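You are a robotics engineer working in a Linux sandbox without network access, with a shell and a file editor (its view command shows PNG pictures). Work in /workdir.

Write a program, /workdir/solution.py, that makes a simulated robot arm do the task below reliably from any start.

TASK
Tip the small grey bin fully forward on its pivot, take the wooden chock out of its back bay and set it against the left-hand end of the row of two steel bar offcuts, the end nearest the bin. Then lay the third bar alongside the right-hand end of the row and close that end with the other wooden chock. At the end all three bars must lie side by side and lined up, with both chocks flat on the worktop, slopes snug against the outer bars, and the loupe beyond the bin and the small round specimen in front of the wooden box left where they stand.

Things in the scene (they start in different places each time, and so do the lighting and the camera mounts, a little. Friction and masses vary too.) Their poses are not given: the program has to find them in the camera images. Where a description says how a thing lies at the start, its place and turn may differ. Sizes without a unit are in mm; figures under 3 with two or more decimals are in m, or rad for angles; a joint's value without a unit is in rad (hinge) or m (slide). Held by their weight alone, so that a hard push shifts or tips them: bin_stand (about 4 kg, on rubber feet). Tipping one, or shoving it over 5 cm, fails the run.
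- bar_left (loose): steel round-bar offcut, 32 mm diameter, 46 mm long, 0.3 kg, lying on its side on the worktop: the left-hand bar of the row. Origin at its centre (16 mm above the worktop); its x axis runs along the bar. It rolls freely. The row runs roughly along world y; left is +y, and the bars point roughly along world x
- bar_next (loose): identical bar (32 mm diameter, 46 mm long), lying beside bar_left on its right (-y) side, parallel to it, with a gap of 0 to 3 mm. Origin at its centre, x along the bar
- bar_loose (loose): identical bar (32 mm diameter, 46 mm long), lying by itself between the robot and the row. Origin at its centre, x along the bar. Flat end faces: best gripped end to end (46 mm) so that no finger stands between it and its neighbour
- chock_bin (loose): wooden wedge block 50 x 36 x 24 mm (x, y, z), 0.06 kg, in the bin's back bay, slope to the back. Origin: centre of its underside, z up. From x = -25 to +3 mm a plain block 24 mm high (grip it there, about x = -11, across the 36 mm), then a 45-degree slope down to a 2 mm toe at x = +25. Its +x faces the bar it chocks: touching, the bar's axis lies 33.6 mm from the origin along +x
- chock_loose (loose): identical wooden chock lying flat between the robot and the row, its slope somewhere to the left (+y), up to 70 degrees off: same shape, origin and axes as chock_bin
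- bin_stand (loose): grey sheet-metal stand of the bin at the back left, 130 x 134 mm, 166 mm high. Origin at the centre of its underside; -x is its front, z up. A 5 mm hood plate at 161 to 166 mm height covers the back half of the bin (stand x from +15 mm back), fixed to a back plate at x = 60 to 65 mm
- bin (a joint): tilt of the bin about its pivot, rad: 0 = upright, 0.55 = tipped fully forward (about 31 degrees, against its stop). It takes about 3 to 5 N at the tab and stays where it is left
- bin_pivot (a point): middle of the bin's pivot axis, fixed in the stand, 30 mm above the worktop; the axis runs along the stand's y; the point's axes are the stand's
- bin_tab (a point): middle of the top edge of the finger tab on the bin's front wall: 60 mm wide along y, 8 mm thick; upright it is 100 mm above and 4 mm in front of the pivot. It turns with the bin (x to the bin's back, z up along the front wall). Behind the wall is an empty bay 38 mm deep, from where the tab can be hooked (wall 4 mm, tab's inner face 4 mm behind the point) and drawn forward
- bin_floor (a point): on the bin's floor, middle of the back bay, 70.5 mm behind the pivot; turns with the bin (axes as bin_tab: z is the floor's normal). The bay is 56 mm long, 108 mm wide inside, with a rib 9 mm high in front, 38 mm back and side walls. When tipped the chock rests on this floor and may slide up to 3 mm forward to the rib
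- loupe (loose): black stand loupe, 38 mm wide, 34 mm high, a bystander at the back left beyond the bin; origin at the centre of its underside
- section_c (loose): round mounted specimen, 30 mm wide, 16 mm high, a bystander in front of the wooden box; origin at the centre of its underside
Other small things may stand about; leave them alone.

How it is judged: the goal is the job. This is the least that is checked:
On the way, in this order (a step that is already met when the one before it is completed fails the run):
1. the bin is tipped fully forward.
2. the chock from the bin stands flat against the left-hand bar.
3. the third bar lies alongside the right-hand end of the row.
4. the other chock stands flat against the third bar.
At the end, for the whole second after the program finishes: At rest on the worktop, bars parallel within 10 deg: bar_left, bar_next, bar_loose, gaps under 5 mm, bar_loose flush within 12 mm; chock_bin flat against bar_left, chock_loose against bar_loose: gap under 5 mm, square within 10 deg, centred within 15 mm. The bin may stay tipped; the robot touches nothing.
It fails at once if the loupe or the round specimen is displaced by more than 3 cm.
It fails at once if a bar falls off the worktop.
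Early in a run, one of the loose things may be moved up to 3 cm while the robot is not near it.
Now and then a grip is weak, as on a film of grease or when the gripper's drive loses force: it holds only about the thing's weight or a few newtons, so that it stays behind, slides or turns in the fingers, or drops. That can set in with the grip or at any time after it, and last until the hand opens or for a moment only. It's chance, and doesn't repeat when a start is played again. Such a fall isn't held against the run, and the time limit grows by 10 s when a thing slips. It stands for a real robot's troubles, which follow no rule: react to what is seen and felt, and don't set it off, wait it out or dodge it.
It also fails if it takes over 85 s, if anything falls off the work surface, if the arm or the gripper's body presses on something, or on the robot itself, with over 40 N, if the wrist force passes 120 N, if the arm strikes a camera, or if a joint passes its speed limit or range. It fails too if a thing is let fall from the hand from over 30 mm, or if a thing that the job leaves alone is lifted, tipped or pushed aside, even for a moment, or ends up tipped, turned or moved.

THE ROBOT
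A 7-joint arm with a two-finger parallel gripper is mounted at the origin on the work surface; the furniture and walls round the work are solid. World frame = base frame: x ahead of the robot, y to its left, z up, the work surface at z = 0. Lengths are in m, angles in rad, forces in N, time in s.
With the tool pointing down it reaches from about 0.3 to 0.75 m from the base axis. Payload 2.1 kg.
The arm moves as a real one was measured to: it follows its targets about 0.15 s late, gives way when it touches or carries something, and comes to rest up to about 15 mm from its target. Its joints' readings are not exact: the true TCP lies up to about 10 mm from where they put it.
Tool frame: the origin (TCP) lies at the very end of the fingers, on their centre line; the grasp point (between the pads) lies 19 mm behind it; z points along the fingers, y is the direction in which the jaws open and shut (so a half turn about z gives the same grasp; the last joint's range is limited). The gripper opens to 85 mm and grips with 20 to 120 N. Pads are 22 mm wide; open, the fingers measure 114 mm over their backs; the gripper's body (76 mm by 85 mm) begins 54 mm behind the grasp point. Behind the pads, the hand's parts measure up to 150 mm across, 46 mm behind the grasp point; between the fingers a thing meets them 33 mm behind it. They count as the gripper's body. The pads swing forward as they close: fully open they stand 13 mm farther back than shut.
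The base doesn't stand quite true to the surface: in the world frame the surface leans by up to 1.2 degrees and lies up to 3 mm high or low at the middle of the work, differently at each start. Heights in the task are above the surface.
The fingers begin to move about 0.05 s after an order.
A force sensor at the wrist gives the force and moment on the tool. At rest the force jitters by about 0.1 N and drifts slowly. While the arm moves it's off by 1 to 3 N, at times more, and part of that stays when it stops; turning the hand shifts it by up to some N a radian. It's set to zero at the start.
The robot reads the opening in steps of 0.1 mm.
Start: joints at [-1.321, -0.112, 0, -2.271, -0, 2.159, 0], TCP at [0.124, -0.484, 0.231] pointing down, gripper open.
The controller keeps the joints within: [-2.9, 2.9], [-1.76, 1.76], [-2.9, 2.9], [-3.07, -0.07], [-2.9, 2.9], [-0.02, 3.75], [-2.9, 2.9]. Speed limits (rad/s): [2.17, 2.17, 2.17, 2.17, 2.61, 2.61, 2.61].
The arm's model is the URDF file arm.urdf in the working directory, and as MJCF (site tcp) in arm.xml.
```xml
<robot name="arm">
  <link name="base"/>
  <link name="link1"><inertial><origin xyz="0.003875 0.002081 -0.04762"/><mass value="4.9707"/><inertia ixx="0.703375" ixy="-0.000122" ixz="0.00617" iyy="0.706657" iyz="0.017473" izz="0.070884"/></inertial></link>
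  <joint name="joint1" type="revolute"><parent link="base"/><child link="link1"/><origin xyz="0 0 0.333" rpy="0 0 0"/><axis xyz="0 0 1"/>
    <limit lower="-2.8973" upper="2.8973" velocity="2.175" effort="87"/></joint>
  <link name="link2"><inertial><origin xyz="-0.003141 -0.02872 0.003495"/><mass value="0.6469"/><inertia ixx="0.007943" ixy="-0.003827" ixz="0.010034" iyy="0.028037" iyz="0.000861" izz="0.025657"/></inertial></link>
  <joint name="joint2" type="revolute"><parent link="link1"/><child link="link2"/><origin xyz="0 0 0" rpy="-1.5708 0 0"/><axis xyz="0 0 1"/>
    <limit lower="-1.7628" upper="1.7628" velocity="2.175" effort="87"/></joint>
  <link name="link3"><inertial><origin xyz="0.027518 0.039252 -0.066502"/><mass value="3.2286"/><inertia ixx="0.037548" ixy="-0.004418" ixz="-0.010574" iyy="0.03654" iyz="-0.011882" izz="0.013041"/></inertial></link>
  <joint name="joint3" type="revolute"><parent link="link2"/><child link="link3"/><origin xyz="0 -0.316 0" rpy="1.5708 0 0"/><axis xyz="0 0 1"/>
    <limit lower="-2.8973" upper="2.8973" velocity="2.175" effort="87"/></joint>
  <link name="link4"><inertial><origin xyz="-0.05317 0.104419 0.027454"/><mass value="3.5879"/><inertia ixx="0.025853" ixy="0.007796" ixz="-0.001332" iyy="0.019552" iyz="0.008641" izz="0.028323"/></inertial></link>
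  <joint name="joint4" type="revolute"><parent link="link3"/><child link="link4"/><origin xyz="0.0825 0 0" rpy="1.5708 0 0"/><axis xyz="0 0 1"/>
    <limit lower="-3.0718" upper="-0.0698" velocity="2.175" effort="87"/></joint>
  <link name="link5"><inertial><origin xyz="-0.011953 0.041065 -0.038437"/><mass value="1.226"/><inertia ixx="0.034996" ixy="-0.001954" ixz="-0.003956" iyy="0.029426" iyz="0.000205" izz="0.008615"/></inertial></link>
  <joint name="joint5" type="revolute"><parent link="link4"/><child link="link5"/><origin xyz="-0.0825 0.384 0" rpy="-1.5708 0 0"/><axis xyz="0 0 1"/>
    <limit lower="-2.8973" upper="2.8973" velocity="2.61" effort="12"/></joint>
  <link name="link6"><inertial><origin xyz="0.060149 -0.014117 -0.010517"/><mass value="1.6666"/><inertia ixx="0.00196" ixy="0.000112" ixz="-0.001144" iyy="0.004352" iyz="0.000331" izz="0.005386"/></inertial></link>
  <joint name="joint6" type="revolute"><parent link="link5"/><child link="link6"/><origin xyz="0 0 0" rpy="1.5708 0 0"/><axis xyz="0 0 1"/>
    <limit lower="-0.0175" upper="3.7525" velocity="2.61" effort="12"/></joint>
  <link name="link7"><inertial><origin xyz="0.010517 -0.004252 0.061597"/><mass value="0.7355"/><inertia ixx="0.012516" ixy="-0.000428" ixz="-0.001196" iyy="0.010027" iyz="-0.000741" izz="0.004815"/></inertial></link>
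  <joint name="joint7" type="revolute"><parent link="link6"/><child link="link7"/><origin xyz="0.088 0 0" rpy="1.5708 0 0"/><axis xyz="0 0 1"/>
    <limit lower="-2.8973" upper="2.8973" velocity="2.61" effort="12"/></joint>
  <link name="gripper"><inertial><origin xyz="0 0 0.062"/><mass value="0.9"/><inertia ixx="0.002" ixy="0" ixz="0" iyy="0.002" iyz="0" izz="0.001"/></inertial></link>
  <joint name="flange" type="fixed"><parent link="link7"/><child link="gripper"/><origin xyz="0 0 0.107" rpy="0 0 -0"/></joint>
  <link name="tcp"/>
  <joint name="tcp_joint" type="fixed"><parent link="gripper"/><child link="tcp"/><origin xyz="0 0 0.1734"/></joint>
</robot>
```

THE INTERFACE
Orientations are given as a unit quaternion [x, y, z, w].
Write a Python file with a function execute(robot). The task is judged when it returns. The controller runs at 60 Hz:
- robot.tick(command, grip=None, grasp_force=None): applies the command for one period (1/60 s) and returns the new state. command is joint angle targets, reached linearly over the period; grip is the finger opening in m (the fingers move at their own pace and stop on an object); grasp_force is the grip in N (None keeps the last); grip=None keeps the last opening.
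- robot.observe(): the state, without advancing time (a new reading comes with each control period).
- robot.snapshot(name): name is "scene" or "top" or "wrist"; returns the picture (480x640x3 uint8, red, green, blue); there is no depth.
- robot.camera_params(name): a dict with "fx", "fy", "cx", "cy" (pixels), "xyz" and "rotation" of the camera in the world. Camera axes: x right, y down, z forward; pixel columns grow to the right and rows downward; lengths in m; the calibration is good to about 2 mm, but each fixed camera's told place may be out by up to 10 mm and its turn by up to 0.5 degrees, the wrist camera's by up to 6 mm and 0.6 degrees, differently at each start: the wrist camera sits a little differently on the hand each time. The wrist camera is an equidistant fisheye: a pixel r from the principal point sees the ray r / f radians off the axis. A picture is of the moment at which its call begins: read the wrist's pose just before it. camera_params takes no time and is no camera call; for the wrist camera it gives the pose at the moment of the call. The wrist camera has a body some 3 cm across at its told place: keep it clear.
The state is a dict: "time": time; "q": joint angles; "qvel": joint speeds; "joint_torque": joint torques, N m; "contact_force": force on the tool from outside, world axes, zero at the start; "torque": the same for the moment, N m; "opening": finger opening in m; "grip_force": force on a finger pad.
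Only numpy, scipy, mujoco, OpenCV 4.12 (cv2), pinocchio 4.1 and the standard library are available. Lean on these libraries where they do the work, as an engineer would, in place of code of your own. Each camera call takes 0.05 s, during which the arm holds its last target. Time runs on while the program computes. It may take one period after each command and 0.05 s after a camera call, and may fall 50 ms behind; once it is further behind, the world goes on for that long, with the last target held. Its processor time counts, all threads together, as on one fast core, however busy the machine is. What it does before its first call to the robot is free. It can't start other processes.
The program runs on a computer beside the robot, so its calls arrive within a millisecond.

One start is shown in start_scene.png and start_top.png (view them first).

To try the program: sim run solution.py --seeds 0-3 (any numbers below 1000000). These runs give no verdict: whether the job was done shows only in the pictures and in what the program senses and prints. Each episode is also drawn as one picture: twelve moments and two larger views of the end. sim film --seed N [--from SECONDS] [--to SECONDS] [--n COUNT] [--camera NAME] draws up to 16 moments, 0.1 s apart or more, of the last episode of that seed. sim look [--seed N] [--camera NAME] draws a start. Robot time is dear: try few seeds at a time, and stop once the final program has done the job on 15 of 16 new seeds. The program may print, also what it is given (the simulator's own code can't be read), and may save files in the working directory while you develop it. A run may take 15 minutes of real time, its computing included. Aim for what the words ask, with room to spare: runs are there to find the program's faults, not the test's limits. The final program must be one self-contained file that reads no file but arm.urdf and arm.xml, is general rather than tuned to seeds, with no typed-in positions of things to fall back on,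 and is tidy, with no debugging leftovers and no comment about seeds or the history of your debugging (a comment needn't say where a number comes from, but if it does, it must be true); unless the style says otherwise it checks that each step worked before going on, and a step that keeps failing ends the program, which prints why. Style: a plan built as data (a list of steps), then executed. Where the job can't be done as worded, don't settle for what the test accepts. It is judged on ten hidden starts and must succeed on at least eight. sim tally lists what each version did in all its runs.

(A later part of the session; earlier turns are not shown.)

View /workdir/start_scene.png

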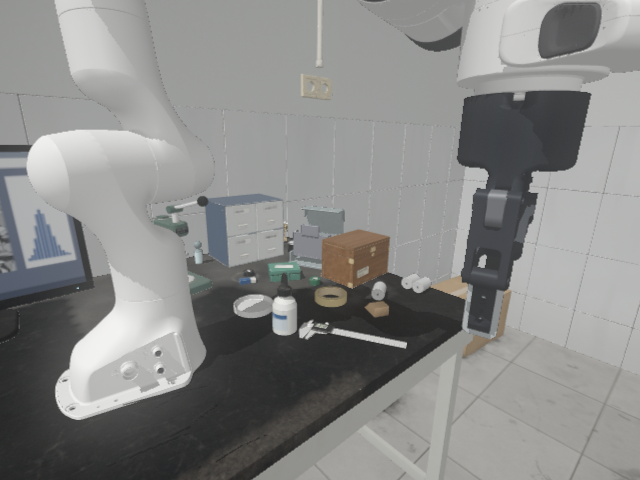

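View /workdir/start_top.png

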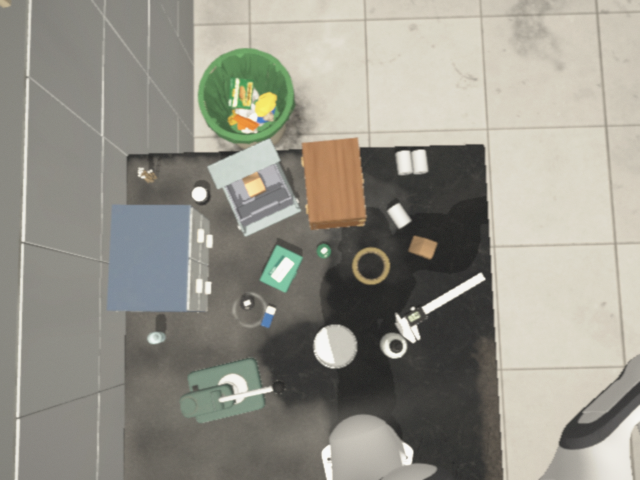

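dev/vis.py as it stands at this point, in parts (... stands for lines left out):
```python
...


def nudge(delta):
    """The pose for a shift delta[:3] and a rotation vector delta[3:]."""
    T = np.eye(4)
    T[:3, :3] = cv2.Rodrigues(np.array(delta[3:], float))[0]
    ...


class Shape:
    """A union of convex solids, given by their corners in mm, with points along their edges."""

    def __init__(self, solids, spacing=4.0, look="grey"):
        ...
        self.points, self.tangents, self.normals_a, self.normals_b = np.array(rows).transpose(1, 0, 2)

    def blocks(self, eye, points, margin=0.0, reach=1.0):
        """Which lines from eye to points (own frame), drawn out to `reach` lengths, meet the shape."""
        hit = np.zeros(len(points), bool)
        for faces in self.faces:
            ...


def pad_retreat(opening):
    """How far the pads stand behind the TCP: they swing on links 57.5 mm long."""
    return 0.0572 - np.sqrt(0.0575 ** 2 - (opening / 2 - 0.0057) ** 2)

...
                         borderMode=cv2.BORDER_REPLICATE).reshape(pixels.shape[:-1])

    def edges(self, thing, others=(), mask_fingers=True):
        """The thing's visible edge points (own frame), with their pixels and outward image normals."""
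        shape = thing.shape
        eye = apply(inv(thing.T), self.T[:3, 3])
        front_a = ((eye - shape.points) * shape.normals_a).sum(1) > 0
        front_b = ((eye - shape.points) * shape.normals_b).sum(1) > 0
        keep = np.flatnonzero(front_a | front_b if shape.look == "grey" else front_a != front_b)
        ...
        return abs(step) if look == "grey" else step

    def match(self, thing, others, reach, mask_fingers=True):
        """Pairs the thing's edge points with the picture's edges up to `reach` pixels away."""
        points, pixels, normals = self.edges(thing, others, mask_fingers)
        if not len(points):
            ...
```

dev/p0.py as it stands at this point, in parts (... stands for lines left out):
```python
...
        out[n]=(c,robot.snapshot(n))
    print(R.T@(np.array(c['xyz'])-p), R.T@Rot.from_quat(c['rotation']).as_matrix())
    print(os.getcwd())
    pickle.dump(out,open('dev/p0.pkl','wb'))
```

```bash
cd /workdir; cat > solution.py <<'E'
"""Tips a bin, then closes a row of three steel bars with two wooden chocks.

The top camera finds everything roughly. The wrist camera, calibrated on the finger pads, measures
each thing again just before it is handled, by fitting its outline to the picture. The job itself
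is the list PLAN at the end of the file.

Frames: the hand's frame is the tool's, turned so that z points up the fingers; its jaws close along
y and the camera sits on its -x side. Bars and chocks have their origin on their underside, and x
along the row, so that they too are gripped along y.
"""
import itertools
from collections import deque
from dataclasses import dataclass
from functools import cached_property, lru_cache

import cv2
import mujoco
import numpy as np
from numpy.linalg import inv, norm
from scipy.optimize import least_squares
from scipy.spatial import ConvexHull
from scipy.spatial.transform import Rotation

cv2.setNumThreads(1)
MM = 1e-3
RATE = 60


class Trouble(Exception):
    """Something did not go as planned; the step may be tried again."""


# ------------------------------------------------------------------ poses

def pose(xyz=(0, 0, 0), yaw=0.0, pitch=0.0, roll=0.0):
    T = np.eye(4)
    T[:3, :3] = Rotation.from_euler("ZYX", [yaw, pitch, roll]).as_matrix()
    T[:3, 3] = xyz
    return T


def shift(x=0.0, y=0.0, z=0.0):
    T = np.eye(4)
    T[:3, 3] = x, y, z
    return T


def nudge(delta):
    """The pose for a shift delta[:3] and a rotation vector delta[3:]."""
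    T = shift(*delta[:3])
    T[:3, :3] = cv2.Rodrigues(np.array(delta[3:], float))[0]
    return T


def apply(T, points):
    return points @ T[:3, :3].T + T[:3, 3]


def yaw_of(T):
    return np.arctan2(T[1, 0], T[0, 0])


def wrap(angle):
    return (angle + np.pi) % (2 * np.pi) - np.pi


def wrist_turn(T):
    """The hand's turn away from the arm's own direction, which the last joint has to make."""
    return wrap(yaw_of(T) - np.arctan2(T[1, 3], T[0, 3]))


def coordinates(T):
    """x, y, z, yaw, pitch, roll of a hand pose, with the yaw unwrapped as the last joint sees it."""
    _, pitch, roll = Rotation.from_matrix(T[:3, :3]).as_euler("ZYX")
    return np.r_[T[:3, 3], np.arctan2(T[1, 3], T[0, 3]) + wrist_turn(T), pitch, roll]


def unit(v):
    return v / (norm(v, axis=-1, keepdims=True) + 1e-12)


# ------------------------------------------------------------------ shapes

def block(xs, ys, zs):
    return np.array(list(itertools.product(xs, ys, zs)), float)


class Shape:
    """A union of convex solids, given by their corners in mm, with points along their edges."""

    def __init__(self, solids, spacing, look=None):
        self.look = look
        self.faces, rows = [], []
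        for corners in solids:
            hull = ConvexHull(corners * MM)
            self.faces.append(np.unique(hull.equations.round(7), axis=0))
            normals = hull.equations[:, :3]
            for i, k in np.ndindex(hull.neighbors.shape):
                j = hull.neighbors[i, k]
                if i < j and normals[i] @ normals[j] < 0.9999:
                    a, b = hull.points[np.delete(hull.simplices[i], k)]
                    count = max(1, round(norm(b - a) / (spacing * MM)))
                    points = a + np.outer((np.arange(count) + 0.5) / count, b - a)
                    rows.append(np.c_[points, np.tile(np.r_[unit(b - a), normals[i], normals[j]], (count, 1))])
        self.points, self.tangents, self.normals_a, self.normals_b = np.hsplit(np.vstack(rows), 4)
        self.corners = np.vstack(solids) * MM
        self.low, self.high = self.corners.min(0), self.corners.max(0)
        self.hull_points = np.vstack([self.corners, self.points])

    def blocks(self, eye, points, margin=0.0, reach=1.0):
        """Which lines from eye to points (own frame), drawn out to `reach` lengths, meet the shape."""
        hit = np.zeros(len(points), bool)
        for faces in self.faces:
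            slope = (points - eye) @ faces[:, :3].T
            at = (margin - faces[:, 3] - faces[:, :3] @ eye) / np.where(abs(slope) < 1e-12, 1e-12, slope)
            enter = np.where(slope < 0, at, 0).max(1)
            leave = np.where(slope < 0, reach, at).min(1)
            hit |= enter < np.minimum(leave, reach)
        return hit

    def distance(self, points, far=20 * MM):
        """A lower bound, at most `far`, of the distance from points (own frame) to the shape."""
        points = points[((points > self.low - far) & (points < self.high + far)).all(1)]
        if not len(points):
            return far
        return min(far, *((faces[:, :3] @ points.T + faces[:, 3:]).max(0).min() for faces in self.faces))


@dataclass(eq=False)
class Thing:
    name: str
    shape: Shape
    T: np.ndarray
    margin: float = 1.5 * MM  # how far the hand is to stay from it

    def gap(self, shape, T):
        """The distance to another shape at pose T."""
        relative = inv(self.T) @ T
        return min(self.shape.distance(apply(relative, shape.hull_points)),
                   shape.distance(apply(inv(relative), self.shape.hull_points)))


# Sizes that the task does not give were measured in wrist pictures.
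CHOCK = Shape([np.array([(x, y, z) for x, z in [(-25, 0), (-25, 24), (3, 24), (25, 2), (25, 0)]
                         for y in (-18, 18)], float)], 2.5, "wood")
BAR = Shape([np.array([(16 * np.sin(a), y, 16 + 16 * np.cos(a)) for y in (-23, 23)
                       for a in np.arange(32) * np.pi / 16])], 3.5, "steel")
BOX = Shape([block((-82.5, 82.5), (-57.5, 57.5), (0, 112)), block((-14, 14), (-63, 63), (68, 92))], 6, "wood")
STAND = Shape([block((15, 65), (-67, 67), (161, 166)), block((60, 65), (-67, 67), (5, 162)),
               block((-65, 65), (-67, 67), (0, 5))], 6, "sheet")
BIN = Shape([block((-8, 0), (-30, 30), (72, 100)), block((-4, 0), (-58, 58), (0, 74)),
             block((98.5, 102.5), (-58, 58), (0, 38)), block((38.5, 42.5), (-54, 54), (0, 9))]
            + [block((0, 98.5), (54 * s, 58 * s), (0, 38)) for s in (-1, 1)]
            + [block((0, 26), (54 * s, 58 * s), (38, 74)) for s in (-1, 1)], 6, "sheet")
PIVOT = shift(-45.5 * MM, 0, 30 * MM)   # in the stand
BAY = shift(70.5 * MM)                  # in the bin
FULL_TILT = 0.55
BAR_PITCH = 32 * MM
CHOCK_REACH = 33.6 * MM
HALF_TURN = pose(yaw=np.pi)


def pad_retreat(opening):
    """How far the pads stand behind the TCP: they swing on links 57.5 mm long."""
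    return 0.0572 - np.sqrt(0.0575 ** 2 - (opening / 2 - 0.0057) ** 2)


def pad_solids(opening, tip=11.0):
    y, z = opening / 2 / MM + 0.3, pad_retreat(opening) / MM
    return [np.vstack([block((-tip, tip), (s * y, s * (y + 6.4)), (z,)),
                       block((-11, 11), (s * y, s * (y + 6.4)), (z + 37.5,))]) for s in (-1, 1)]


def link_solids(opening):
    y, z = opening / 2 / MM, pad_retreat(opening) / MM
    solids = []
    for s in (-1, 1):
        solids += [block((-8, 8), (s * (y + 6), s * (y + 14.5)), (z + 18, z + 45)),
                   np.vstack([block((-20, 20), (s * (y + 1), s * (y + 14)), (z + 39, z + 50)),
                              block((-20, 20), (s * 7, s * 20), (105,))]),
                   np.vstack([block((-14, 14), (s * (y + 14),), (z + 39,)),
                              block((-14, 14), (s * (y + 32),), (z + 45, z + 56)),
                              block((-14, 14), (s * 30, s * 69), (95, 115))])]
    return solids


@lru_cache(maxsize=None)
def hand_shape(opening_mm):
    """The fingers, the gripper's body and the wrist camera, for keeping clear of things."""
    opening = opening_mm * MM
    return Shape(pad_solids(opening) + link_solids(opening)
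                 + [block((-38, 38), (-42.5, 42.5), (73, 190)), block((-89, -38), (-30, 8), (124, 190))], 12)


@lru_cache(maxsize=None)
def hand_mask(opening_mm):
    """The parts of the hand that the wrist camera sees."""
    opening = opening_mm * MM
    return Shape(pad_solids(opening) + link_solids(opening) + [block((-25, 25), (-42, 42), (87, 100))], 200)


# ------------------------------------------------------------------ pictures

class View:
    """One picture with its camera pose; `mask` is the hand, where it is in the picture."""

    def __init__(self, image, params, T, fisheye, mask=None):
        self.T, self.fisheye, self.mask = T, fisheye, mask
        self.focal = np.array([params["fx"], params["fy"]])
        self.centre = np.array([params["cx"], params["cy"]])
        self.colour = cv2.GaussianBlur(image.astype(np.float32), (0, 0), 0.8)
        grey = cv2.cvtColor(self.colour, cv2.COLOR_RGB2GRAY)
        # For each look, a channel in which such a thing is brighter than what surrounds it.
        self.channel = {"sheet": grey, "steel": grey, "black": -grey,
                        "wood": self.colour[..., 0] - self.colour[..., 2]}

    def project(self, points):
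        p = (points - self.T[:3, 3]) @ self.T[:3, :3]
        if self.fisheye:
            r = np.hypot(p[..., 0], p[..., 1]) + 1e-12
            scale = np.arctan2(r, p[..., 2]) / r
        else:
            scale = 1 / p[..., 2]
        return p[..., :2] * scale[..., None] * self.focal + self.centre

    def on_level(self, pixels, height):
        """Where the rays of these pixels meet the level plane at that height."""
        xy = (pixels - self.centre) / self.focal
        r = norm(xy, axis=1, keepdims=True) + 1e-12
        rays = np.c_[xy, r / np.tan(r) if self.fisheye else np.ones_like(r)] @ self.T[:3, :3].T
        return self.T[:3, 3] + rays * (height - self.T[2, 3]) / rays[:, 2:]

    @staticmethod
    def sample(channel, pixels):
        flat = pixels.reshape(len(pixels), -1, 2).astype(np.float32)
        values = cv2.remap(channel, flat, None, cv2.INTER_LINEAR, borderMode=cv2.BORDER_REPLICATE)
        return values.reshape(pixels.shape[:-1])

    def contrast(self, look, pixels, normals, span=0.5):
        """The fall in brightness across an edge, from inside to outside."""
        channel = self.channel[look]
        return self.sample(channel, pixels - span * normals) - self.sample(channel, pixels + span * normals)

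    def edges(self, thing, others=()):
        """The thing's visible edge points (own frame), with their pixels and outward image normals.

        These are its outline; for sheet metal, the borders of its upper faces, which catch the light.
        """
        shape = thing.shape
        eye = apply(inv(thing.T), self.T[:3, 3])
        a, b = shape.normals_a, shape.normals_b
        front_a, front_b = ((eye - shape.points) * a).sum(1) > 0, ((eye - shape.points) * b).sum(1) > 0
        if shape.look == "sheet":
            keep = front_a & (a[:, 2] > 0.9) | front_b & (b[:, 2] > 0.9)
            outward = (a + b) * (1, 1, 0)
        else:
            keep, outward = front_a != front_b, a + b
        keep = np.flatnonzero(keep)
        if len(shape.faces) > 1:
            reach = 1.0 if shape.look == "sheet" else 3.0
            keep = keep[~shape.blocks(eye, shape.points[keep] + 0.5 * MM * (a + b)[keep], 0.0, reach)]
        points = shape.points[keep]
        world = apply(thing.T, points)
        pixels = self.project(world)
        along, out = (self.project(apply(thing.T, points + 0.1 * MM * way[keep])) - pixels
                      for way in (shape.tangents, outward))
        normals = unit(along)[:, ::-1] * (1, -1)
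        normals *= np.where((normals * out).sum(1) < 0, -1, 1)[:, None]
        seen = ((pixels > 6) & (pixels < (634, 474))).all(1)
        for other in [*others, self.mask]:
            if other is None or other is thing:
                continue
            # An outline shows only against something that looks different.
            alike = shape.look == "steel" or shape.look == other.shape.look != "sheet"
            margin = 0.8 * MM if alike or other is self.mask else 0.0
            local = inv(other.T)
            seen &= ~other.shape.blocks(apply(local, self.T[:3, 3]), apply(local, world), margin,
                                        3.0 if alike and other is not self.mask else 1.0)
        return points[seen], pixels[seen], normals[seen]

    def match(self, thing, others, reach):
        """Pairs the thing's edge points with the picture's edges up to `reach` pixels away."""
        points, pixels, normals = self.edges(thing, others)
        if not len(points):
            return points, pixels, normals, np.zeros(0, bool)
        offsets = np.arange(-reach - 0.5, reach + 1, 0.5)
        lines = pixels[:, None] + offsets[:, None] * normals[:, None]
        fall = self.contrast(thing.shape.look, lines, normals[:, None])
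        left, mid, right = fall[:, :-2], fall[:, 1:-1], fall[:, 2:]
        merit = np.where((mid >= left) & (mid > right) & (mid > 2.0), np.sqrt(abs(mid)), 0)
        merit = merit * np.exp(-0.5 * (offsets[1:-1] / reach) ** 2)
        best = np.arange(len(points)), merit.argmax(1)
        bend = np.minimum(left[best] - 2 * mid[best] + right[best], -1e-6)
        found = merit[best] > 0
        away = found * (offsets[1:-1][best[1]] + 0.25 * (left[best] - right[best]) / bend)
        return points, pixels + away[:, None] * normals, normals, found

    def blobs(self, mask, height, smallest, largest):
        """Poses (x along the longer side) of the mask's patches with an area, in mm^2, in that range."""
        found = []
        for contour in cv2.findContours(mask.astype(np.uint8), cv2.RETR_EXTERNAL, cv2.CHAIN_APPROX_SIMPLE)[0]:
            outline = (self.on_level(contour[:, 0], height)[:, :2] / MM).astype(np.float32)
            (x, y), (length, width), angle = cv2.minAreaRect(outline)
            if smallest < cv2.contourArea(outline) < largest and 0.25 < np.hypot(x, y) * MM < 0.75:
                found.append(pose((x * MM, y * MM, 0), np.radians(angle + 90 * (width > length))))
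        return found

    @cached_property
    def wood(self):
        red, green, blue = cv2.split(self.colour)
        return (red - blue > 0.25 * red) & (red - blue > 22) & (red > green)

    @cached_property
    def steel(self):
        """What is colourless and brighter than the worktop round it."""
        darkest = self.colour.min(2)
        raised = cv2.morphologyEx(darkest, cv2.MORPH_TOPHAT, np.ones((31, 31), np.uint8))
        return (raised > 40) & (darkest > 0.8 * self.colour.max(2))


def span(size, spacing):
    return np.arange(-round(size / spacing), round(size / spacing) + 1) * spacing


def square(size, spacing):
    return block(span(size, spacing), span(size, spacing), [0])


def turns(T, size, spacing):
    return [T @ pose(yaw=yaw) for yaw in span(size, spacing)]


def search(view, things, others, poses, shifts, blur):
    """Moves the things, as one, to where their edges best meet the picture, and returns the score.

    The first thing tries each of `poses`, moved by each of `shifts` (world axes).
    """
    layout = [inv(things[0].T) @ thing.T for thing in things]
    rivals = [other.T[:3, 3] for other in others if other.shape is things[0].shape and other not in things]
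    best_score, best = -np.inf, things[0].T
    for T in poses:
        for thing, relative in zip(things, layout):
            thing.T = T @ relative
        parts = [view.edges(thing, things) for thing in things]
        points = np.vstack([apply(thing.T, part[0]) for thing, part in zip(things, parts)])
        normals = np.vstack([part[2] for part in parts]).astype(np.float32)
        if len(points) < 10:
            continue
        stride = len(points) // 90 + 1
        pixels = view.project(points[::stride] + shifts[:, None]).astype(np.float32)
        fall = view.contrast(things[0].shape.look, pixels, normals[::stride], blur)
        score = np.tanh(fall / 25).mean(1) * len(points) / (len(points) + 5)
        for rival, thing in itertools.product(rivals, things):
            score[norm(thing.T[:3, 3] + shifts - rival, axis=1) < 24 * MM] = -1
        if score.max() > best_score:
            best_score, best = score.max(), shift(*shifts[score.argmax()]) @ T
    for thing, relative in zip(things, layout):
        thing.T = best @ relative
    return best_score


def fit(view, things, freedoms, others=(), reaches=(6, 3, 2)):
    """Fits poses to the picture's edges and returns each thing's share of edge points that agree.

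    A freedom (things, frame, spread) lets those things move together along and about the axes of
    `frame`, with six standard deviations; zero holds an axis.
    """
    start = {thing: thing.T for movers, _, _ in freedoms for thing in movers}
    spread = np.array([freedom[2] for freedom in freedoms], float)
    frames = [(movers, frame, inv(frame)) for movers, frame, _ in freedoms]
    everything = list(dict.fromkeys([*things, *others]))

    def place(x):
        deltas = np.zeros_like(spread)
        deltas[spread > 0] = x * spread[spread > 0]
        for thing, T in start.items():
            thing.T = T
        for (movers, frame, back), delta in zip(frames, deltas):
            move = frame @ nudge(delta) @ back
            for thing in movers:
                thing.T = move @ thing.T

    def misses():
        return [((view.project(apply(thing.T, points)) - pixels) * normals).sum(1)
                for thing, (points, pixels, normals, _) in zip(things, pairs)]

    def residuals(x):
        place(x)
        miss = np.concatenate(misses()) / (reach / 3)
        return np.r_[0.5 * found * np.sign(miss) * np.sqrt(np.log1p(miss ** 2)), x]

    x = np.zeros((spread > 0).sum())
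    for reach in reaches:
        pairs = [view.match(thing, everything, reach) for thing in things]
        found = np.concatenate([pair[3] for pair in pairs])
        x = least_squares(residuals, x, max_nfev=4).x
        place(x)
    return {thing: (pair[3] & (abs(miss) < 1.2)).sum() / max(len(miss), 15)
            for thing, pair, miss in zip(things, pairs, misses())}


def sliding(thing, size=5 * MM, turn=0.1):
    """The freedom of a thing that lies on a surface."""
    return [thing], upright(thing.T), (size, size, 0, 0, 0, turn)


def upright(T):
    """A frame at T whose z is that of T's axes, either way round, that points most nearly up."""
    axis = abs(T[2, :3]).argmax()
    frame = T.copy()
    frame[:3, :3] = np.roll(T[:3, :3], 2 - axis, axis=1)
    return frame


# ------------------------------------------------------------------ the arm

def smooth_path(start, goals, pace=1.0):
    """Hand coordinates, one row per tick: minimum-jerk moves to each goal, overlapping at the corners."""
    legs, begin, end, last = [], 0.0, 0.0, start
    for goal in goals:
        step = goal - last
        swing = np.arctan2(goal[1], goal[0]) - np.arctan2(last[1], last[0])
        length, angle = norm(step[:3]), max(norm(step[3:] - (swing, 0, 0)), 1.2 * abs(swing))
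        duration = max(2.0 * np.sqrt(length), 3.75 * length, 0.8 * np.sqrt(angle), angle, 0.25) / pace
        if legs:
            begin = end - 0.4 * min(duration, legs[-1][1])
        legs.append((begin, duration, step))
        end, last = begin + duration, goal
    times = np.arange(1, np.ceil(end * RATE) + 1) / RATE
    path = np.tile(start, (len(times), 1))
    for begin, duration, step in legs:
        u = np.clip((times - begin) / duration, 0, 1)
        path += np.outer(u ** 3 * (10 - 15 * u + 6 * u * u), step)
    return path


class Arm:
    """Follows hand paths closely by inverting a model of the arm's springs, damping and friction."""

    # Identified from logged motion: joint and flange springs and dampers, friction, delay in ticks.
    JOINT_SPRING = np.diag([40.0, 30, 50, 25, 35, 25, 10])
    JOINT_DAMPER = np.diag([4.4, 6.5, 5.5, 5, 3, 2, 1])
    FLANGE_SPRING = np.diag([750.0] * 3 + [15.0] * 3)
    FLANGE_DAMPER = np.diag([37.0] * 3 + [2.0] * 3)
    FRICTION = np.array([0.9, 1.0, 0.6, 0.9, 0.77, 0.85, 0.48])
    DELAY = 4
    MAX_STEP = 0.8 * np.array([2.17] * 4 + [2.61] * 3) / RATE
    TOOL_TO_HAND = np.diag([1.0, -1, -1, 1])

    def __init__(self, robot):
        self.model = mujoco.MjModel.from_xml_path("arm.xml")
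        self.data = mujoco.MjData(self.model)
        self.robot = robot
        self.state = robot.observe()
        self.targets = deque([self.state["q"]] * (self.DELAY + 2), self.DELAY + 2)
        self.goal = coordinates(self.hand)
        self.bias = np.zeros(7)
        self.load = 0.0             # weight carried, N
        self.opening = 0.085        # as ordered
        self.held_width = None      # while set, a thing lost from the fingers stops the arm

    def forward(self, q):
        self.data.qpos[:] = q
        mujoco.mj_kinematics(self.model, self.data)
        T = shift(*self.data.site_xpos[0])
        T[:3, :3] = self.data.site_xmat[0].reshape(3, 3)
        return T @ self.TOOL_TO_HAND

    def jacobian(self, point):
        """At the joint angles last given to `forward`."""
        J = np.zeros((6, 7))
        mujoco.mj_comPos(self.model, self.data)
        mujoco.mj_jac(self.model, self.data, J[:3], J[3:], point, self.model.nbody - 1)
        return J

    def inverse(self, T, q):
        """Joint angles near q for hand pose T, with the elbow kept upright."""
        for _ in range(3):
            now = self.forward(q)
            error = np.r_[T[:3, 3] - now[:3, 3], Rotation.from_matrix(T[:3, :3] @ now[:3, :3].T).as_rotvec()]
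            q = q + np.linalg.solve(np.vstack([self.jacobian(now[:3, 3].copy()), np.eye(7)[2]]),
                                    np.r_[error, -0.1 * q[2]])
        if (q < self.model.jnt_range[:, 0] + 0.05).any() or (q > self.model.jnt_range[:, 1] - 0.05).any():
            raise Trouble("the move would take a joint to the end of its range")
        return q

    @property
    def hand(self):
        return self.forward(self.state["q"])

    @property
    def aim(self):
        return pose(self.goal[:3], *self.goal[3:])

    @property
    def force(self):
        return np.array(self.state["contact_force"])

    @property
    def dropped(self):
        return self.held_width is not None and self.state["opening"] < self.held_width - 5 * MM

    def tick(self, goal=None):
        previous = self.targets[-1]
        q = previous
        if goal is not None:
            q = previous + np.clip(self.inverse(pose(goal[:3], *goal[3:]), previous) - previous,
                                   -self.MAX_STEP, self.MAX_STEP)
            self.goal = goal
        speed = (q - previous) * RATE
        acceleration = np.clip((q - 2 * previous + self.targets[-2]) * RATE ** 2, -6, 6)
        self.targets.append(q)
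        error = self.targets[0] - self.state["q"]
        self.forward(q)
        J = self.jacobian(self.data.xpos[-1])
        spring = self.JOINT_SPRING + J.T @ self.FLANGE_SPRING @ J
        damper = self.JOINT_DAMPER + J.T @ self.FLANGE_DAMPER @ J
        inertial = np.zeros(7)
        mujoco.mj_crb(self.model, self.data)
        mujoco.mj_mulM(self.model, self.data, inertial, acceleration)
        moving = np.tanh(speed / 0.01)
        friction = self.FRICTION * (0.8 * moving + 0.6 * (1 - abs(moving)) * np.tanh(error / 0.0015))
        self.bias = np.clip(self.bias + 2.5 / RATE * spring @ error, -3 * self.FRICTION, 3 * self.FRICTION)
        torque = inertial + damper @ speed + friction + self.bias + self.load * J[2]
        self.state = self.robot.tick(q + 0.5 * error + np.linalg.solve(spring, torque), self.opening, 50.0)

    def wait(self, seconds):
        for _ in range(round(seconds * RATE)):
            self.tick()

    def settle(self, longest=0.5):
        for count in range(round(longest * RATE)):
            self.tick()
            if count > self.DELAY + 2 and abs(self.state["qvel"]).max() < 0.015:
                return

    def path(self, poses, pace=1.0):
        return smooth_path(self.goal, [coordinates(T) for T in poses], pace)

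    def follow(self, path, limit=15.0):
        """Follows a path; brakes and gives up on a force over `limit` or a dropped load."""
        before = self.force
        for index, goal in enumerate(path):
            self.tick(goal)
            bumped = norm(self.force - before) > limit
            if bumped or self.dropped:
                for at in index + np.cumsum(np.linspace(1, 0, 4 if bumped else 14)):
                    self.tick(np.array([np.interp(at, np.arange(len(path)), axis) for axis in path.T]))
                if bumped:
                    self.follow(smooth_path(self.goal, [path[max(0, index - 15)]]), np.inf)
                raise Trouble("the hand met an obstacle" if bumped else "the load slipped out of the fingers")

    def move(self, *poses, pace=1.0, limit=15.0):
        self.follow(self.path(poses, pace), limit)

    def touch(self, direction, distance, speed, force):
        """Moves along `direction` until it is resisted by that much more force; tells whether it was."""
        before, bias = self.force, self.bias
        for count in range(round(distance / speed * RATE) + 8):
            self.tick(self.goal + np.r_[direction, 0, 0, 0] * speed / RATE * min(1, (count + 1) / 6))
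            if self.dropped:
                raise Trouble("the load slipped out of the fingers")
            if (before - self.force) @ direction > force:
                break
        else:
            return False
        self.bias = bias
        overrun = (self.goal[:3] - self.hand[:3, 3]) @ direction
        self.follow(np.linspace(self.goal, self.goal - np.r_[direction, 0, 0, 0] * overrun, 8), np.inf)
        return True

    def grip(self, opening):
        """Orders an opening and waits for the fingers to stop."""
        self.opening = opening
        readings = deque(maxlen=5)
        for count in range(RATE):
            self.tick()
            readings.append(self.state["opening"])
            if count > 8 and np.ptp(readings) < 0.25 * MM:
                break
        return readings[-1]


# ------------------------------------------------------------------ knowing where things are

class Scene:
    """The things and their poses, kept up to date from the cameras."""

    AGREE = 0.6  # the share of an outline that must match the picture

    def __init__(self, robot, arm):
        self.robot, self.arm = robot, arm
        self.wrist_fix, self.top_fix = np.eye(4), np.eye(4)
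        self.box = Thing("the wooden box", BOX, np.eye(4), 5 * MM)
        self.stand = Thing("the bin's stand", STAND, np.eye(4), 5 * MM)
        self.bin = Thing("the bin", BIN, PIVOT)
        self.loose = {name: Thing(name, BAR if name.startswith("bar") else CHOCK, np.eye(4))
                      for name in ("chock_bin", "bar_left", "bar_next", "bar_loose", "chock_loose")}
        self.ground = Thing("the worktop", None, np.eye(4))
        self.things = [self.box, self.stand, self.bin, *self.loose.values()]
        self.worktop = None
        self.overview = None

    def __getitem__(self, name):
        return self.loose[name]

    def view(self, camera):
        arm = self.arm
        arm.state = self.robot.observe()
        params = self.robot.camera_params(camera)
        image = self.robot.snapshot(camera)
        T = shift(*params["xyz"])
        T[:3, :3] = Rotation.from_quat(params["rotation"]).as_matrix()
        if camera == "top":
            return View(image, params, self.top_fix @ T, False)
        hand = arm.hand
        mask = Thing("hand", hand_mask(2 * round(arm.state["opening"] / MM / 2)), hand)
        return View(image, params, hand @ self.wrist_fix @ inv(hand) @ T, True, mask)

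    def look(self):
        self.arm.settle()
        return self.view("wrist")

    def calibrate_wrist(self):
        """Finds how the camera really sits on the hand, from the open pads against the floor."""
        self.wrist_fix = np.eye(4)
        view = self.view("wrist")
        hand, opening, view.mask = view.mask.T, self.arm.state["opening"], None
        pads = Thing("pads", Shape(pad_solids(opening, tip=9.7), 1, "black"), hand)
        links = Thing("links", Shape(link_solids(opening), 200, "black"), hand)
        search(view, [pads], [], [hand], block(*[span(8 * MM, 1.3 * MM)] * 3), 2.0)
        links.T = pads.T
        freedom = [pads, links], pads.T, (5 * MM, 5 * MM, 5 * MM, 0, 0, 0.008)
        if fit(view, [pads], [freedom], [links])[pads] < 0.45:
            raise Trouble("the finger pads were not found in the wrist picture")
        self.wrist_fix = inv(pads.T) @ hand

    def best_of(self, view, things, candidates, size, others=()):
        """Puts the things at the best of several lists of poses."""
        results = [(search(view, things, others, poses, square(size, 2 * MM), 1.2), [t.T for t in things])
                   for poses in candidates]
        score, best = max(results, key=lambda result: result[0], default=(0, None))
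        if score < 0.25:
            raise Trouble(f"{things[0].name} was not found in the top picture")
        for thing, T in zip(things, best):
            thing.T = T

    def find_all(self):
        """Finds everything in the top picture, to a few centimetres."""
        view = self.overview = self.view("top")
        self.best_of(view, [self.box], [turns(T, 0.04, 0.02) for T in view.blobs(view.wood, 0.1, 12000, 30000)],
                     10 * MM)
        divide = self.box.T[1, 3]

        def crosswise(T):
            return pose(T[:3, 3], -(-yaw_of(T) % np.pi))

        self.bin.T = self.stand.T @ PIVOT
        self.best_of(view, [self.stand, self.bin],
                     [turns(pose(T[:3, 3], np.arctan2(T[1, 3], T[0, 3])) @ shift(-20 * MM), 0.5, 0.06)
                      for T in view.blobs(view.wood, 0.05, 400, 2600) if T[1, 3] > divide], 18 * MM)
        self["chock_bin"].T = self.bin.T @ BAY
        self.best_of(view, [self["chock_loose"]],
                     [turns(crosswise(T) @ HALF_TURN, 0.2, 0.1)
                      for T in view.blobs(view.wood, 0.012, 900, 2900) if T[1, 3] < divide], 6 * MM)
        patches = [T for T in view.blobs(view.steel, 0.016, 400, 4500) if T[1, 3] < divide]
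        row = [self["bar_left"], self["bar_next"]]
        row[1].T = row[0].T @ shift(BAR_PITCH + 1.5 * MM)
        self.best_of(view, row, [turns(pose(T[:3, 3], -np.pi / 2) @ shift(-BAR_PITCH / 2), 0.3, 0.1)
                                 for T in patches], 20 * MM)
        self.best_of(view, [self["bar_loose"]], [turns(crosswise(T @ pose(yaw=np.pi / 2)), 0.3, 0.1)
                                                 for T in patches], 10 * MM, row)
        seen = [self.box, *row, self["bar_loose"], self["chock_loose"]]
        fit(view, seen, [sliding(thing) for thing in seen], self.things, (2, 1.5))
        fit(view, [self.stand, self.bin],
            [([self.stand, self.bin, self["chock_bin"]], *sliding(self.stand)[1:])], (), (2, 1.5))
        self.find_worktop(view)

    def find_worktop(self, view):
        """Outlines the dark patch that the row lies on."""
        grey = view.channel["steel"].astype(np.uint8)
        dark = cv2.threshold(grey, 0, 1, cv2.THRESH_BINARY_INV | cv2.THRESH_OTSU)[1]
        dark = cv2.morphologyEx(dark, cv2.MORPH_OPEN, np.ones((5, 5), np.uint8))
        outline = max(cv2.findContours(dark, cv2.RETR_EXTERNAL, cv2.CHAIN_APPROX_NONE)[0], key=cv2.contourArea)
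        points = view.on_level(outline[:, 0], 0.0)
        near = norm(points - self["bar_next"].T[:3, 3], axis=1) < 0.35
        self.worktop = points[near]

    def inside_worktop(self, point):
        """How far the point is inside the worktop's edge."""
        outline = cv2.convexHull((self.worktop[:, :2] / MM).astype(np.float32))
        return cv2.pointPolygonTest(outline, tuple(point[:2] / MM), True) * MM

    def register(self, view):
        """Brings what the top camera saw into the wrist camera's frame and finds the worktop's lean."""
        before = [thing.T[:3, 3].copy() for thing in self.things]
        row = [self["bar_left"], self["bar_next"]]
        box = self.box.T
        search(view, [self.box], [], turns(box, 0.02, 0.02), square(36 * MM, 2 * MM), 3.0)
        for thing in self.things[1:]:
            thing.T = shift(*(self.box.T - box)[:3, 3]) @ thing.T
        for group in (row, [self["bar_loose"]], [self["chock_loose"]]):
            search(view, group, [], turns(group[0].T, 0.08, 0.08), square(14 * MM, 2 * MM), 3.0)
        seen = [self.box, *row, self["bar_loose"], self["chock_loose"]]
        level = [*self.things, self.ground], row[0].T, (0, 0, 6 * MM, 0.012, 0.012, 0)
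        agree = fit(view, seen, [*map(sliding, seen), level], self.things, (8, 5, 3, 2))
        if agree[self.box] < 0.4:
            raise Trouble("the wooden box was not found in the wrist picture")
        offset = self.box.T[:3, 3] - before[0]
        self.top_fix = shift(*offset)
        self.worktop = self.worktop + offset

    def locate(self, view, things, size=40 * MM):
        """Measures things that lie on a surface, searching round any that are not where they were."""
        def refine():
            height = things, upright(things[0].T), (0, 0, 3 * MM, 0, 0, 0)
            agree = fit(view, things, [*map(sliding, things), height], self.things)
            return [thing for thing in things if agree[thing] < self.AGREE]

        before = [thing.T for thing in things]
        missing = refine()
        bars = [thing for thing in missing if thing.shape is BAR]
        for groups in ([bars] * (len(bars) > 1), [[thing] for thing in things]):
            for group in groups:
                if group[0] in missing:
                    for thing in group:
                        thing.T = before[things.index(thing)]
                    frame = upright(group[0].T)
                    poses = [T @ inv(frame) @ group[0].T for T in turns(frame, 0.6, 0.1)]
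                    search(view, group, self.things, poses, square(size, 2.5 * MM) @ frame[:3, :3].T, 3.5)
                    missing = refine()
        for thing in missing:
            thing.T = before[things.index(thing)]
        return missing

    def require(self, view, things):
        for thing in self.locate(view, things):
            raise Trouble(f"{thing.name} is not where it was expected")

    def locate_bin(self, view, size=0.0):
        """Measures the stand and returns the bin's tilt."""
        group = [self.stand, self.bin]
        if size:
            search(view, group, [], turns(self.stand.T, 0.15, 0.03), square(size, 2.5 * MM), 2.5)
        whole = group, self.stand.T, (4 * MM, 4 * MM, 4 * MM, 0.008, 0.008, 0.04)
        hinge = [self.bin], self.bin.T, (0, 0, 0, 0, 0.04, 0)
        agree = fit(view, group, [hinge, whole], self.things, (6, 4, 3, 2))
        if min(agree.values()) < 0.3:
            raise Trouble("the bin was not found in the wrist picture")
        return np.arcsin((inv(self.stand.T) @ self.bin.T)[2, 0])

    def locate_held(self, view, thing):
        """Measures a thing between the pads, where it can only have slid or turned about the jaws' axis."""
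        hand, before = view.mask.T, thing.T

        def refine():
            centre = shift(*apply(thing.T, np.array([0, 0, 14 * MM]))) @ shift(*-hand[:3, 3]) @ hand
            turn = 0.02 if thing.shape is CHOCK else 0
            freedom = [thing], centre, (1.5 * MM, 1 * MM, 1.5 * MM, 0, turn, 0.005)
            return fit(view, [thing], [freedom], self.things, (5, 3, 2))[thing] > self.AGREE

        if refine():
            return
        pivot = hand @ shift(z=10 * MM)
        angles = span(1.5, 0.08) if thing.shape is CHOCK else [0]
        shifts = block(span(14 * MM, MM), [0], span(16 * MM, MM)) @ hand[:3, :3].T
        search(view, [thing], [], [pivot @ pose(pitch=a) @ inv(pivot) @ before for a in angles], shifts, 2.0)
        if not refine():
            thing.T = before
            raise Trouble(f"{thing.name} cannot be made out between the fingers")
        print(f"{thing.name} has moved in the fingers")


# ------------------------------------------------------------------ handling things

HOVER = 42 * MM         # carrying height: over the bars and the low things on the worktop
PLAY = 14 * MM          # how much wider than a thing the fingers open
WIDTH = {CHOCK: 36 * MM, BAR: 46 * MM}
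WEIGHT = {CHOCK: 0.6, BAR: 3.0}
STANDOFF = {CHOCK: 12 * MM, BAR: 6 * MM}   # set down this far short, then slid home


def grasps(shape):
    """Hand poses in the thing's frame, most upright first, with the pads' corners 4.5 mm off the surface."""
    centre = np.array([-7.5, 0, 14] if shape is CHOCK else [0, 0, 16]) * MM
    for lean in np.radians([0, 6, -6, 10, -10, 14, -14, 20, -20, 27, -27, 35, -35]):
        depth = (centre[2] - 4.5 * MM - 11 * MM * abs(np.sin(lean))) / np.cos(lean) + pad_retreat(WIDTH[shape])
        for yaw in (0, np.pi):
            yield pose(centre, yaw, lean) @ shift(z=-depth)


class Cell:
    """The arm and the scene together, with the motions that the steps are made of."""

    def __init__(self, robot):
        self.arm = Arm(robot)
        self.scene = Scene(robot, self.arm)
        self.held = None    # the thing in the hand
        self.hold = None    # its pose in the hand's frame

    def clearance(self, hand, opening, ignore=(), load=None):
        """By how much the hand, and a load (shape, pose in the hand), keep more than the margins."""
        bodies = [(hand_shape(2 * round(opening / MM / 2)), hand)]
        if load:
            bodies.append((load[0], hand @ load[1]))
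        return min(thing.gap(*body) - thing.margin
                   for thing in self.scene.things if thing not in ignore for body in bodies)

    def travel(self, target, first=(), then=()):
        """Goes to `target` by the lowest clear route; `first` and `then` are poses before and after it."""
        arm = self.arm
        start = first[-1] if first else arm.aim
        opening = WIDTH[self.held.shape] if self.held else arm.opening
        load = (self.held.shape, self.hold) if self.held else None

        def room(T):
            return self.clearance(T, opening, [self.held], load)

        needed = min(3 * MM, room(start) - MM, room(target) - MM)
        middle = (coordinates(start) + coordinates(target)) / 2
        routes = [[], *([shift(y=-side) @ pose(middle[:3], *middle[3:])] for side in (0.03, 0.06))]
        for height, side in itertools.product((0.135, 0.19), (0, 0.03)):
            routes.append([shift(0, -side, max(0, height - T[2, 3])) @ T for T in (start, target)])
        for route in routes:
            path = smooth_path(coordinates(start), [coordinates(T) for T in [*route, target]])
            if all(room(pose(goal[:3], *goal[3:])) >= needed for goal in path[6:-6:4]):
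                return arm.move(*first, *route, target, *then)
        raise Trouble("there is no clear route")

    def look(self):
        """A wrist picture, in which the thing in the hand is measured too."""
        view = self.scene.look()
        if self.arm.dropped:
            raise Trouble("the load slipped out of the fingers")
        if self.held:
            self.held.T = view.mask.T @ self.hold
            self.scene.locate_held(view, self.held)
            self.hold = inv(view.mask.T) @ self.held.T
        return view

    def inspect(self, things, first=(), height=60 * MM):
        """Looks straight down on things in the row and measures them."""
        row = self.scene["bar_left"].T
        middle = np.mean([apply(inv(row), thing.T[:3, 3]) for thing in things], axis=0)
        target = row @ shift(max(middle[0] + 50 * MM, 30 * MM), 0, height)
        if self.held:
            target = target @ shift(z=(self.hold[2, 3] < 0) * -self.hold[2, 3])
        self.travel(target, first)
        self.scene.require(self.look(), things)

    def choose_grasp(self, thing, start, goals):
        """The most upright grasp that suits the thing at `start` and at all `goals`, or None."""
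        opening = WIDTH[thing.shape] + PLAY
        for grasp in grasps(thing.shape):
            hands = [T @ grasp for T in (start, *goals)]
            camera_over_row = not goals or abs(wrap(yaw_of(hands[-1]) + np.pi / 2)) < np.pi / 2
            if camera_over_row and all(abs(wrist_turn(hand)) < 2.75 and self.clearance(hand, opening, [thing]) > 0
                                       for hand in [hands[0] @ shift(z=HOVER), *hands]):
                return grasp
        return None

    def pick(self, thing, goals):
        """Takes the thing with a grasp that also suits the poses `goals`."""
        arm, scene = self.arm, self.scene
        width = WIDTH[thing.shape]
        arm.opening = width + PLAY
        for _ in range(3):
            grasp = self.choose_grasp(thing, thing.T, goals)
            if grasp is None:
                raise Trouble(f"there is no room to take {thing.name} and set it down")
            offset = inv(arm.aim) @ thing.T @ grasp @ shift(z=HOVER)
            if _ and norm(offset[:3, 3]) < 8 * MM and np.trace(offset[:3, :3]) > 2.97:
                break
            self.travel(thing.T @ grasp @ shift(z=HOVER))
            scene.require(self.look(), [thing])
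        arm.move(thing.T @ grasp @ shift(z=HOVER - 12 * MM), thing.T @ grasp, pace=0.8, limit=8.0)
        arm.settle()
        if abs(arm.grip(0.0) - width) > 3 * MM:
            raise Trouble(f"the fingers did not close on {thing.name}")
        hold = inv(arm.hand) @ thing.T
        yaw, pitch, _ = Rotation.from_matrix(hold[:3, :3]).as_euler("ZYX")
        self.held, self.hold = thing, pose(hold[:3, 3] * (1, 0, 1), np.pi * round(yaw / np.pi), pitch)
        arm.held_width, arm.load = width, WEIGHT[thing.shape]

    def hand_for(self, T):
        """The hand pose that puts the held thing at T."""
        return T @ inv(self.hold)

    def set_down(self, T):
        """Lowers the held thing at T until the surface is felt."""
        arm = self.arm
        arm.move(self.hand_for(T @ shift(z=HOVER - 6 * MM)), self.hand_for(T @ shift(z=5 * MM)), pace=0.8, limit=8.0)
        if not arm.touch(-T[:3, 2], 16 * MM, 0.015, 4.0):
            raise Trouble(f"no surface was felt under {self.held.name}")

    def release(self):
        """Lets go and returns the pose that the hand is to withdraw to."""
        arm = self.arm
        self.held.T = arm.hand @ self.hold
        arm.held_width, arm.load = None, 0.0
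        arm.grip(WIDTH[self.held.shape] + PLAY)
        self.held = None
        return arm.aim @ shift(z=HOVER)

    def recover(self):
        raise Trouble("no recovery")


# ------------------------------------------------------------------ the steps

@dataclass
class Survey:
    title: str

    def run(self, cell):
        scene = cell.scene
        scene.calibrate_wrist()
        scene.find_all()
        places = [scene[name].T[:3, 3] for name in ("bar_left", "bar_next", "bar_loose", "chock_loose")]
        cell.arm.move(pose(np.mean(places, axis=0) + (0, -50 * MM, 0.18), -1.2))
        scene.register(scene.look())


@dataclass
class MakeRoom:
    """Slides the two bars along the row, if a chock would not fit beside the box or on the worktop."""
    title: str
    first_chock: "Place"

    def needed(self, cell):
        scene, chock = cell.scene, cell.scene["chock_bin"]
        in_bin = scene.stand.T @ PIVOT @ pose(pitch=-FULL_TILT) @ BAY
        upright_bin, scene.bin.T = scene.bin.T, in_bin @ inv(BAY)
        row = [scene["bar_left"], scene["bar_next"]]
        poses = [bar.T for bar in row]
        try:
            for distance in [0, *(sign * size * MM for size in range(10, 70, 5) for sign in (1, -1))]:
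                heel = poses[0] @ shift(distance + 2 * BAR_PITCH + CHOCK_REACH + 25 * MM)
                if scene.inside_worktop(heel[:3, 3]) < (0 if distance else -8 * MM):
                    continue
                for bar, T in zip(row, poses):
                    bar.T = poses[0] @ shift(distance - 5 * MM * (distance > 0)) @ inv(poses[0]) @ T
                if cell.choose_grasp(chock, in_bin, self.first_chock.stations(scene)) is not None:
                    return distance
        finally:
            scene.bin.T = upright_bin
            for bar, T in zip(row, poses):
                bar.T = T
        raise Trouble("no place for the row leaves room for both chocks")

    def run(self, cell):
        arm, scene = cell.arm, cell.scene
        row = [scene["bar_left"], scene["bar_next"]]
        if not self.needed(cell):
            return
        # The pads take both bars at once, by their end faces, at the seam between them.
        def grasp():
            return shift(*(row[1].T - row[0].T)[:3, 3] / 2) @ row[0].T @ next(grasps(BAR))

        arm.opening = WIDTH[BAR] + PLAY
        cell.travel(grasp() @ shift(z=HOVER))
        scene.require(cell.look(), row)
        distance = self.needed(cell)
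        if not distance:
            return
        print(f"the row is shifted by {distance / MM:+.0f} mm to make room for a chock")
        arm.move(grasp() @ shift(z=HOVER - 12 * MM), grasp(), pace=0.8, limit=8.0)
        arm.settle()
        if abs(arm.grip(0.0) - WIDTH[BAR]) > 3 * MM:
            raise Trouble("the fingers did not close on the row")
        slide = shift(*distance * row[0].T[:3, 0])
        arm.move(slide @ arm.aim, pace=0.4)
        arm.settle()
        arm.grip(WIDTH[BAR] + PLAY)
        for bar in row:
            bar.T = slide @ bar.T
        cell.inspect(row, [arm.aim @ shift(z=HOVER)])
        if self.needed(cell):
            raise Trouble("the row did not come along")


@dataclass
class TipBin:
    """Hooks the shut fingers behind the tab and draws it forward to the stop."""
    title: str

    def run(self, cell):
        arm, scene = cell.arm, cell.scene

        def hook(tilt, behind, height=82 * MM):
            pivot = scene.stand.T @ PIVOT
            return pivot @ pose(pitch=-tilt) @ pose((behind, 0, height), pitch=0.55 * tilt - 0.1)

        arm.opening = 0.085
        cell.travel(scene.stand.T @ PIVOT @ pose((10 * MM, 0, 170 * MM), pitch=-0.1))
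        tilt = scene.locate_bin(cell.look(), 40 * MM)
        arm.opening = 0.0
        arm.move(hook(tilt, 24 * MM, 125 * MM), hook(tilt, 22 * MM), pace=0.8, limit=8.0)
        arm.move(hook(tilt, 12 * MM), *(hook(a, 11 * MM) for a in np.linspace(tilt, 0.48, 3)[1:]), pace=0.7)
        arm.touch(-(scene.stand.T @ PIVOT @ pose(pitch=-FULL_TILT))[:3, 0], 22 * MM, 0.025, 7.0)
        scene.bin.T = scene.stand.T @ PIVOT @ pose(pitch=-FULL_TILT)
        chock = scene["chock_bin"]
        chock.T = scene.bin.T @ BAY
        arm.move(hook(FULL_TILT, 52 * MM, 75 * MM))
        arm.grip(WIDTH[CHOCK] + PLAY)
        view = cell.look()
        tilt = scene.locate_bin(view)
        if tilt < FULL_TILT - 0.03:
            raise Trouble(f"the bin is tipped by only {tilt:.2f} rad")
        chock.T = scene.bin.T @ BAY
        scene.require(view, [chock])


@dataclass
class Place:
    """Sets a thing against the last of `row`, closing up the gaps between those as it does."""
    title: str
    name: str
    row: tuple
    side: int       # +1 for the right-hand end, -1 for the left-hand end
    squeeze: float  # how much farther than just touching it is pushed

    def spacing(self, scene, a, b):
        return CHOCK_REACH if CHOCK in (scene[a].shape, scene[b].shape) else BAR_PITCH

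    def goal(self, scene, short=0.0):
        thing, neighbour = scene[self.name], scene[self.row[-1]]
        T = neighbour.T @ shift(self.side * (self.spacing(scene, self.name, self.row[-1]) + short))
        return T @ HALF_TURN if thing.shape is CHOCK and self.side > 0 else T

    def stations(self, scene):
        """The poses that the thing passes on being set down."""
        short = self.goal(scene, STANDOFF[scene[self.name].shape])
        return [short @ shift(z=HOVER), short, self.goal(scene)]

    def slack(self, scene):
        return sum(norm((inv(scene[b].T) @ scene[a].T)[0, 3]) - self.spacing(scene, a, b)
                   for a, b in itertools.pairwise(self.row))

    def fault(self, scene):
        """What is wrong with the way the thing lies, if anything."""
        error = inv(self.goal(scene)) @ scene[self.name].T
        gap, offset, turn = abs(error[0, 3]), abs(error[1, 3]), abs(yaw_of(error))
        if gap > 3.5 * MM or offset > 7 * MM or turn > np.radians(6) or error[2, 2] < 0.99:
            return (f"{self.name} is {gap / MM:.1f} mm from {self.row[-1]}, {offset / MM:.1f} mm out of line "
                    f"and {np.degrees(turn):.0f} degrees askew")
        return None

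    def run(self, cell):
        arm, scene = cell.arm, cell.scene
        thing, row = scene[self.name], [scene[name] for name in self.row]
        standoff = STANDOFF[thing.shape]
        if not self.fault(scene):
            return
        cell.pick(thing, self.stations(scene))
        lift = [arm.aim @ cell.hold @ shift(z=(85 * MM if thing.T[2, 2] < 0.95 else HOVER)) @ inv(cell.hold)]
        if self.side < 0:
            # From behind the chock the camera cannot see the bar, so it is measured from above first.
            cell.inspect([scene["bar_left"], scene["bar_next"]], lift)
        else:
            cell.travel(cell.hand_for(self.stations(scene)[0]), lift)
            scene.require(cell.look(), row[-2:])
        cell.set_down(self.goal(scene, standoff))
        view = cell.look()
        if self.side > 0:
            scene.locate(view, row, 10 * MM)
        push = max(self.slack(scene), 0.0) + self.squeeze
        error = inv(thing.T) @ self.goal(scene, -push)
        home = thing.T @ pose(error[:3, 3] * (1, 1, 0), yaw_of(error))
        arm.move(cell.hand_for(home), pace=0.2, limit=12.0)
        arm.wait(0.2)
        withdrawn = cell.release()
        cell.inspect([*row[-2:], thing], [withdrawn])
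        if fault := self.fault(scene):
            raise Trouble(fault)


FIRST_CHOCK = Place("set the bin's chock against the left-hand bar", "chock_bin", ("bar_left",), -1, -0.7 * MM)
PLAN = [
    Survey("find the things"),
    MakeRoom("make sure that both chocks will fit", FIRST_CHOCK),
    TipBin("tip the bin"),
    FIRST_CHOCK,
    Place("lay the third bar alongside", "bar_loose", ("chock_bin", "bar_left", "bar_next"), 1, -0.7 * MM),
    Place("close the row", "chock_loose", ("chock_bin", "bar_left", "bar_next", "bar_loose"), 1, 0.5 * MM),
]
ATTEMPTS = 3


def execute(robot):
    cell = Cell(robot)
    for step in PLAN:
        try:
            step.run(cell)
        except Trouble as trouble:
            print(f"Stopped: could not {step.title}: {trouble}")
            return
        print(f"{cell.arm.state['time']:5.1f} s  done: {step.title}")
E
cat > dev/t6.py <<'E'
import sys,pickle,time;sys.path.insert(0,'.')
from solution import *
import solution as S
np.set_printoptions(precision=1,suppress=True,linewidth=200)
c=pickle.load(open('dev/p0.pkl','rb'))['top'][0]
class R:
    def observe(s): return dict(q=np.array([-1.321,-.112,0,-2.271,0,2.159,0]),opening=.085)
    def camera_params(s,n): return c
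    def snapshot(s,n): return s.im
ims=[]
for seed in range(48):
    r=R();r.im=cv2.imread(f'dev/looks/{seed}.png')[...,::-1].copy();cell=Cell(r);sc=cell.scene;t0=time.time()
    try: sc.find_all()
    except Trouble as e: print(seed,e);continue
    t1=time.time()
    v=sc.overview;im=r.im[...,::-1].copy()
    for t in sc.things:
        for p in v.edges(t,sc.things)[1]: im[int(p[1]+.5),int(p[0]+.5)]=(0,0,255)
    for p in v.project(sc.worktop): im[int(p[1]+.5),int(p[0]+.5)]=(0,255,0)
    im=im[115:315,190:505].copy();cv2.putText(im,str(seed),(3,190),0,.6,(0,255,255),2);ims.append(im)
    D=abs((inv(sc.box.T)@sc['bar_left'].T)[1,3])*1e3-57.5
    heel=sc.inside_worktop((sc['bar_left'].T@shift(.1226))[:3,3])*1e3
    try: d=PLAN[1].needed(cell)
    except Trouble: d=9.999
    t2=time.time()
    out=[]
    row=sc['bar_left'].T
    for n in ('bar_left','bar_next'): sc[n].T=shift(*(d if d<1 else 0)*row[:3,0])@sc[n].T
    for st in PLAN[3:]:
        t=sc[st.name]
        if st.name=='chock_bin': sc.bin.T=sc.stand.T@PIVOT@pose(pitch=-.55);t.T=sc.bin.T@BAY
        g=cell.choose_grasp(t,t.T,st.stations(sc));out.append(None if g is None else round(np.degrees(np.arcsin(g[0,2]))));t.T=st.goal(sc)
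    print(seed,f'D {D:.0f} heel {heel:.0f} shift {d*1e3:.0f}',out,f'{t1-t0:.2f} {t2-t1:.2f}')
ims+=[ims[0]*0]*(-len(ims)%6)
cv2.imwrite('dev/a.png',np.vstack([np.hstack(ims[i:i+6]) for i in range(0,len(ims),6)]))
E
OMP_NUM_THREADS=1 python3 dev/t6.py
```

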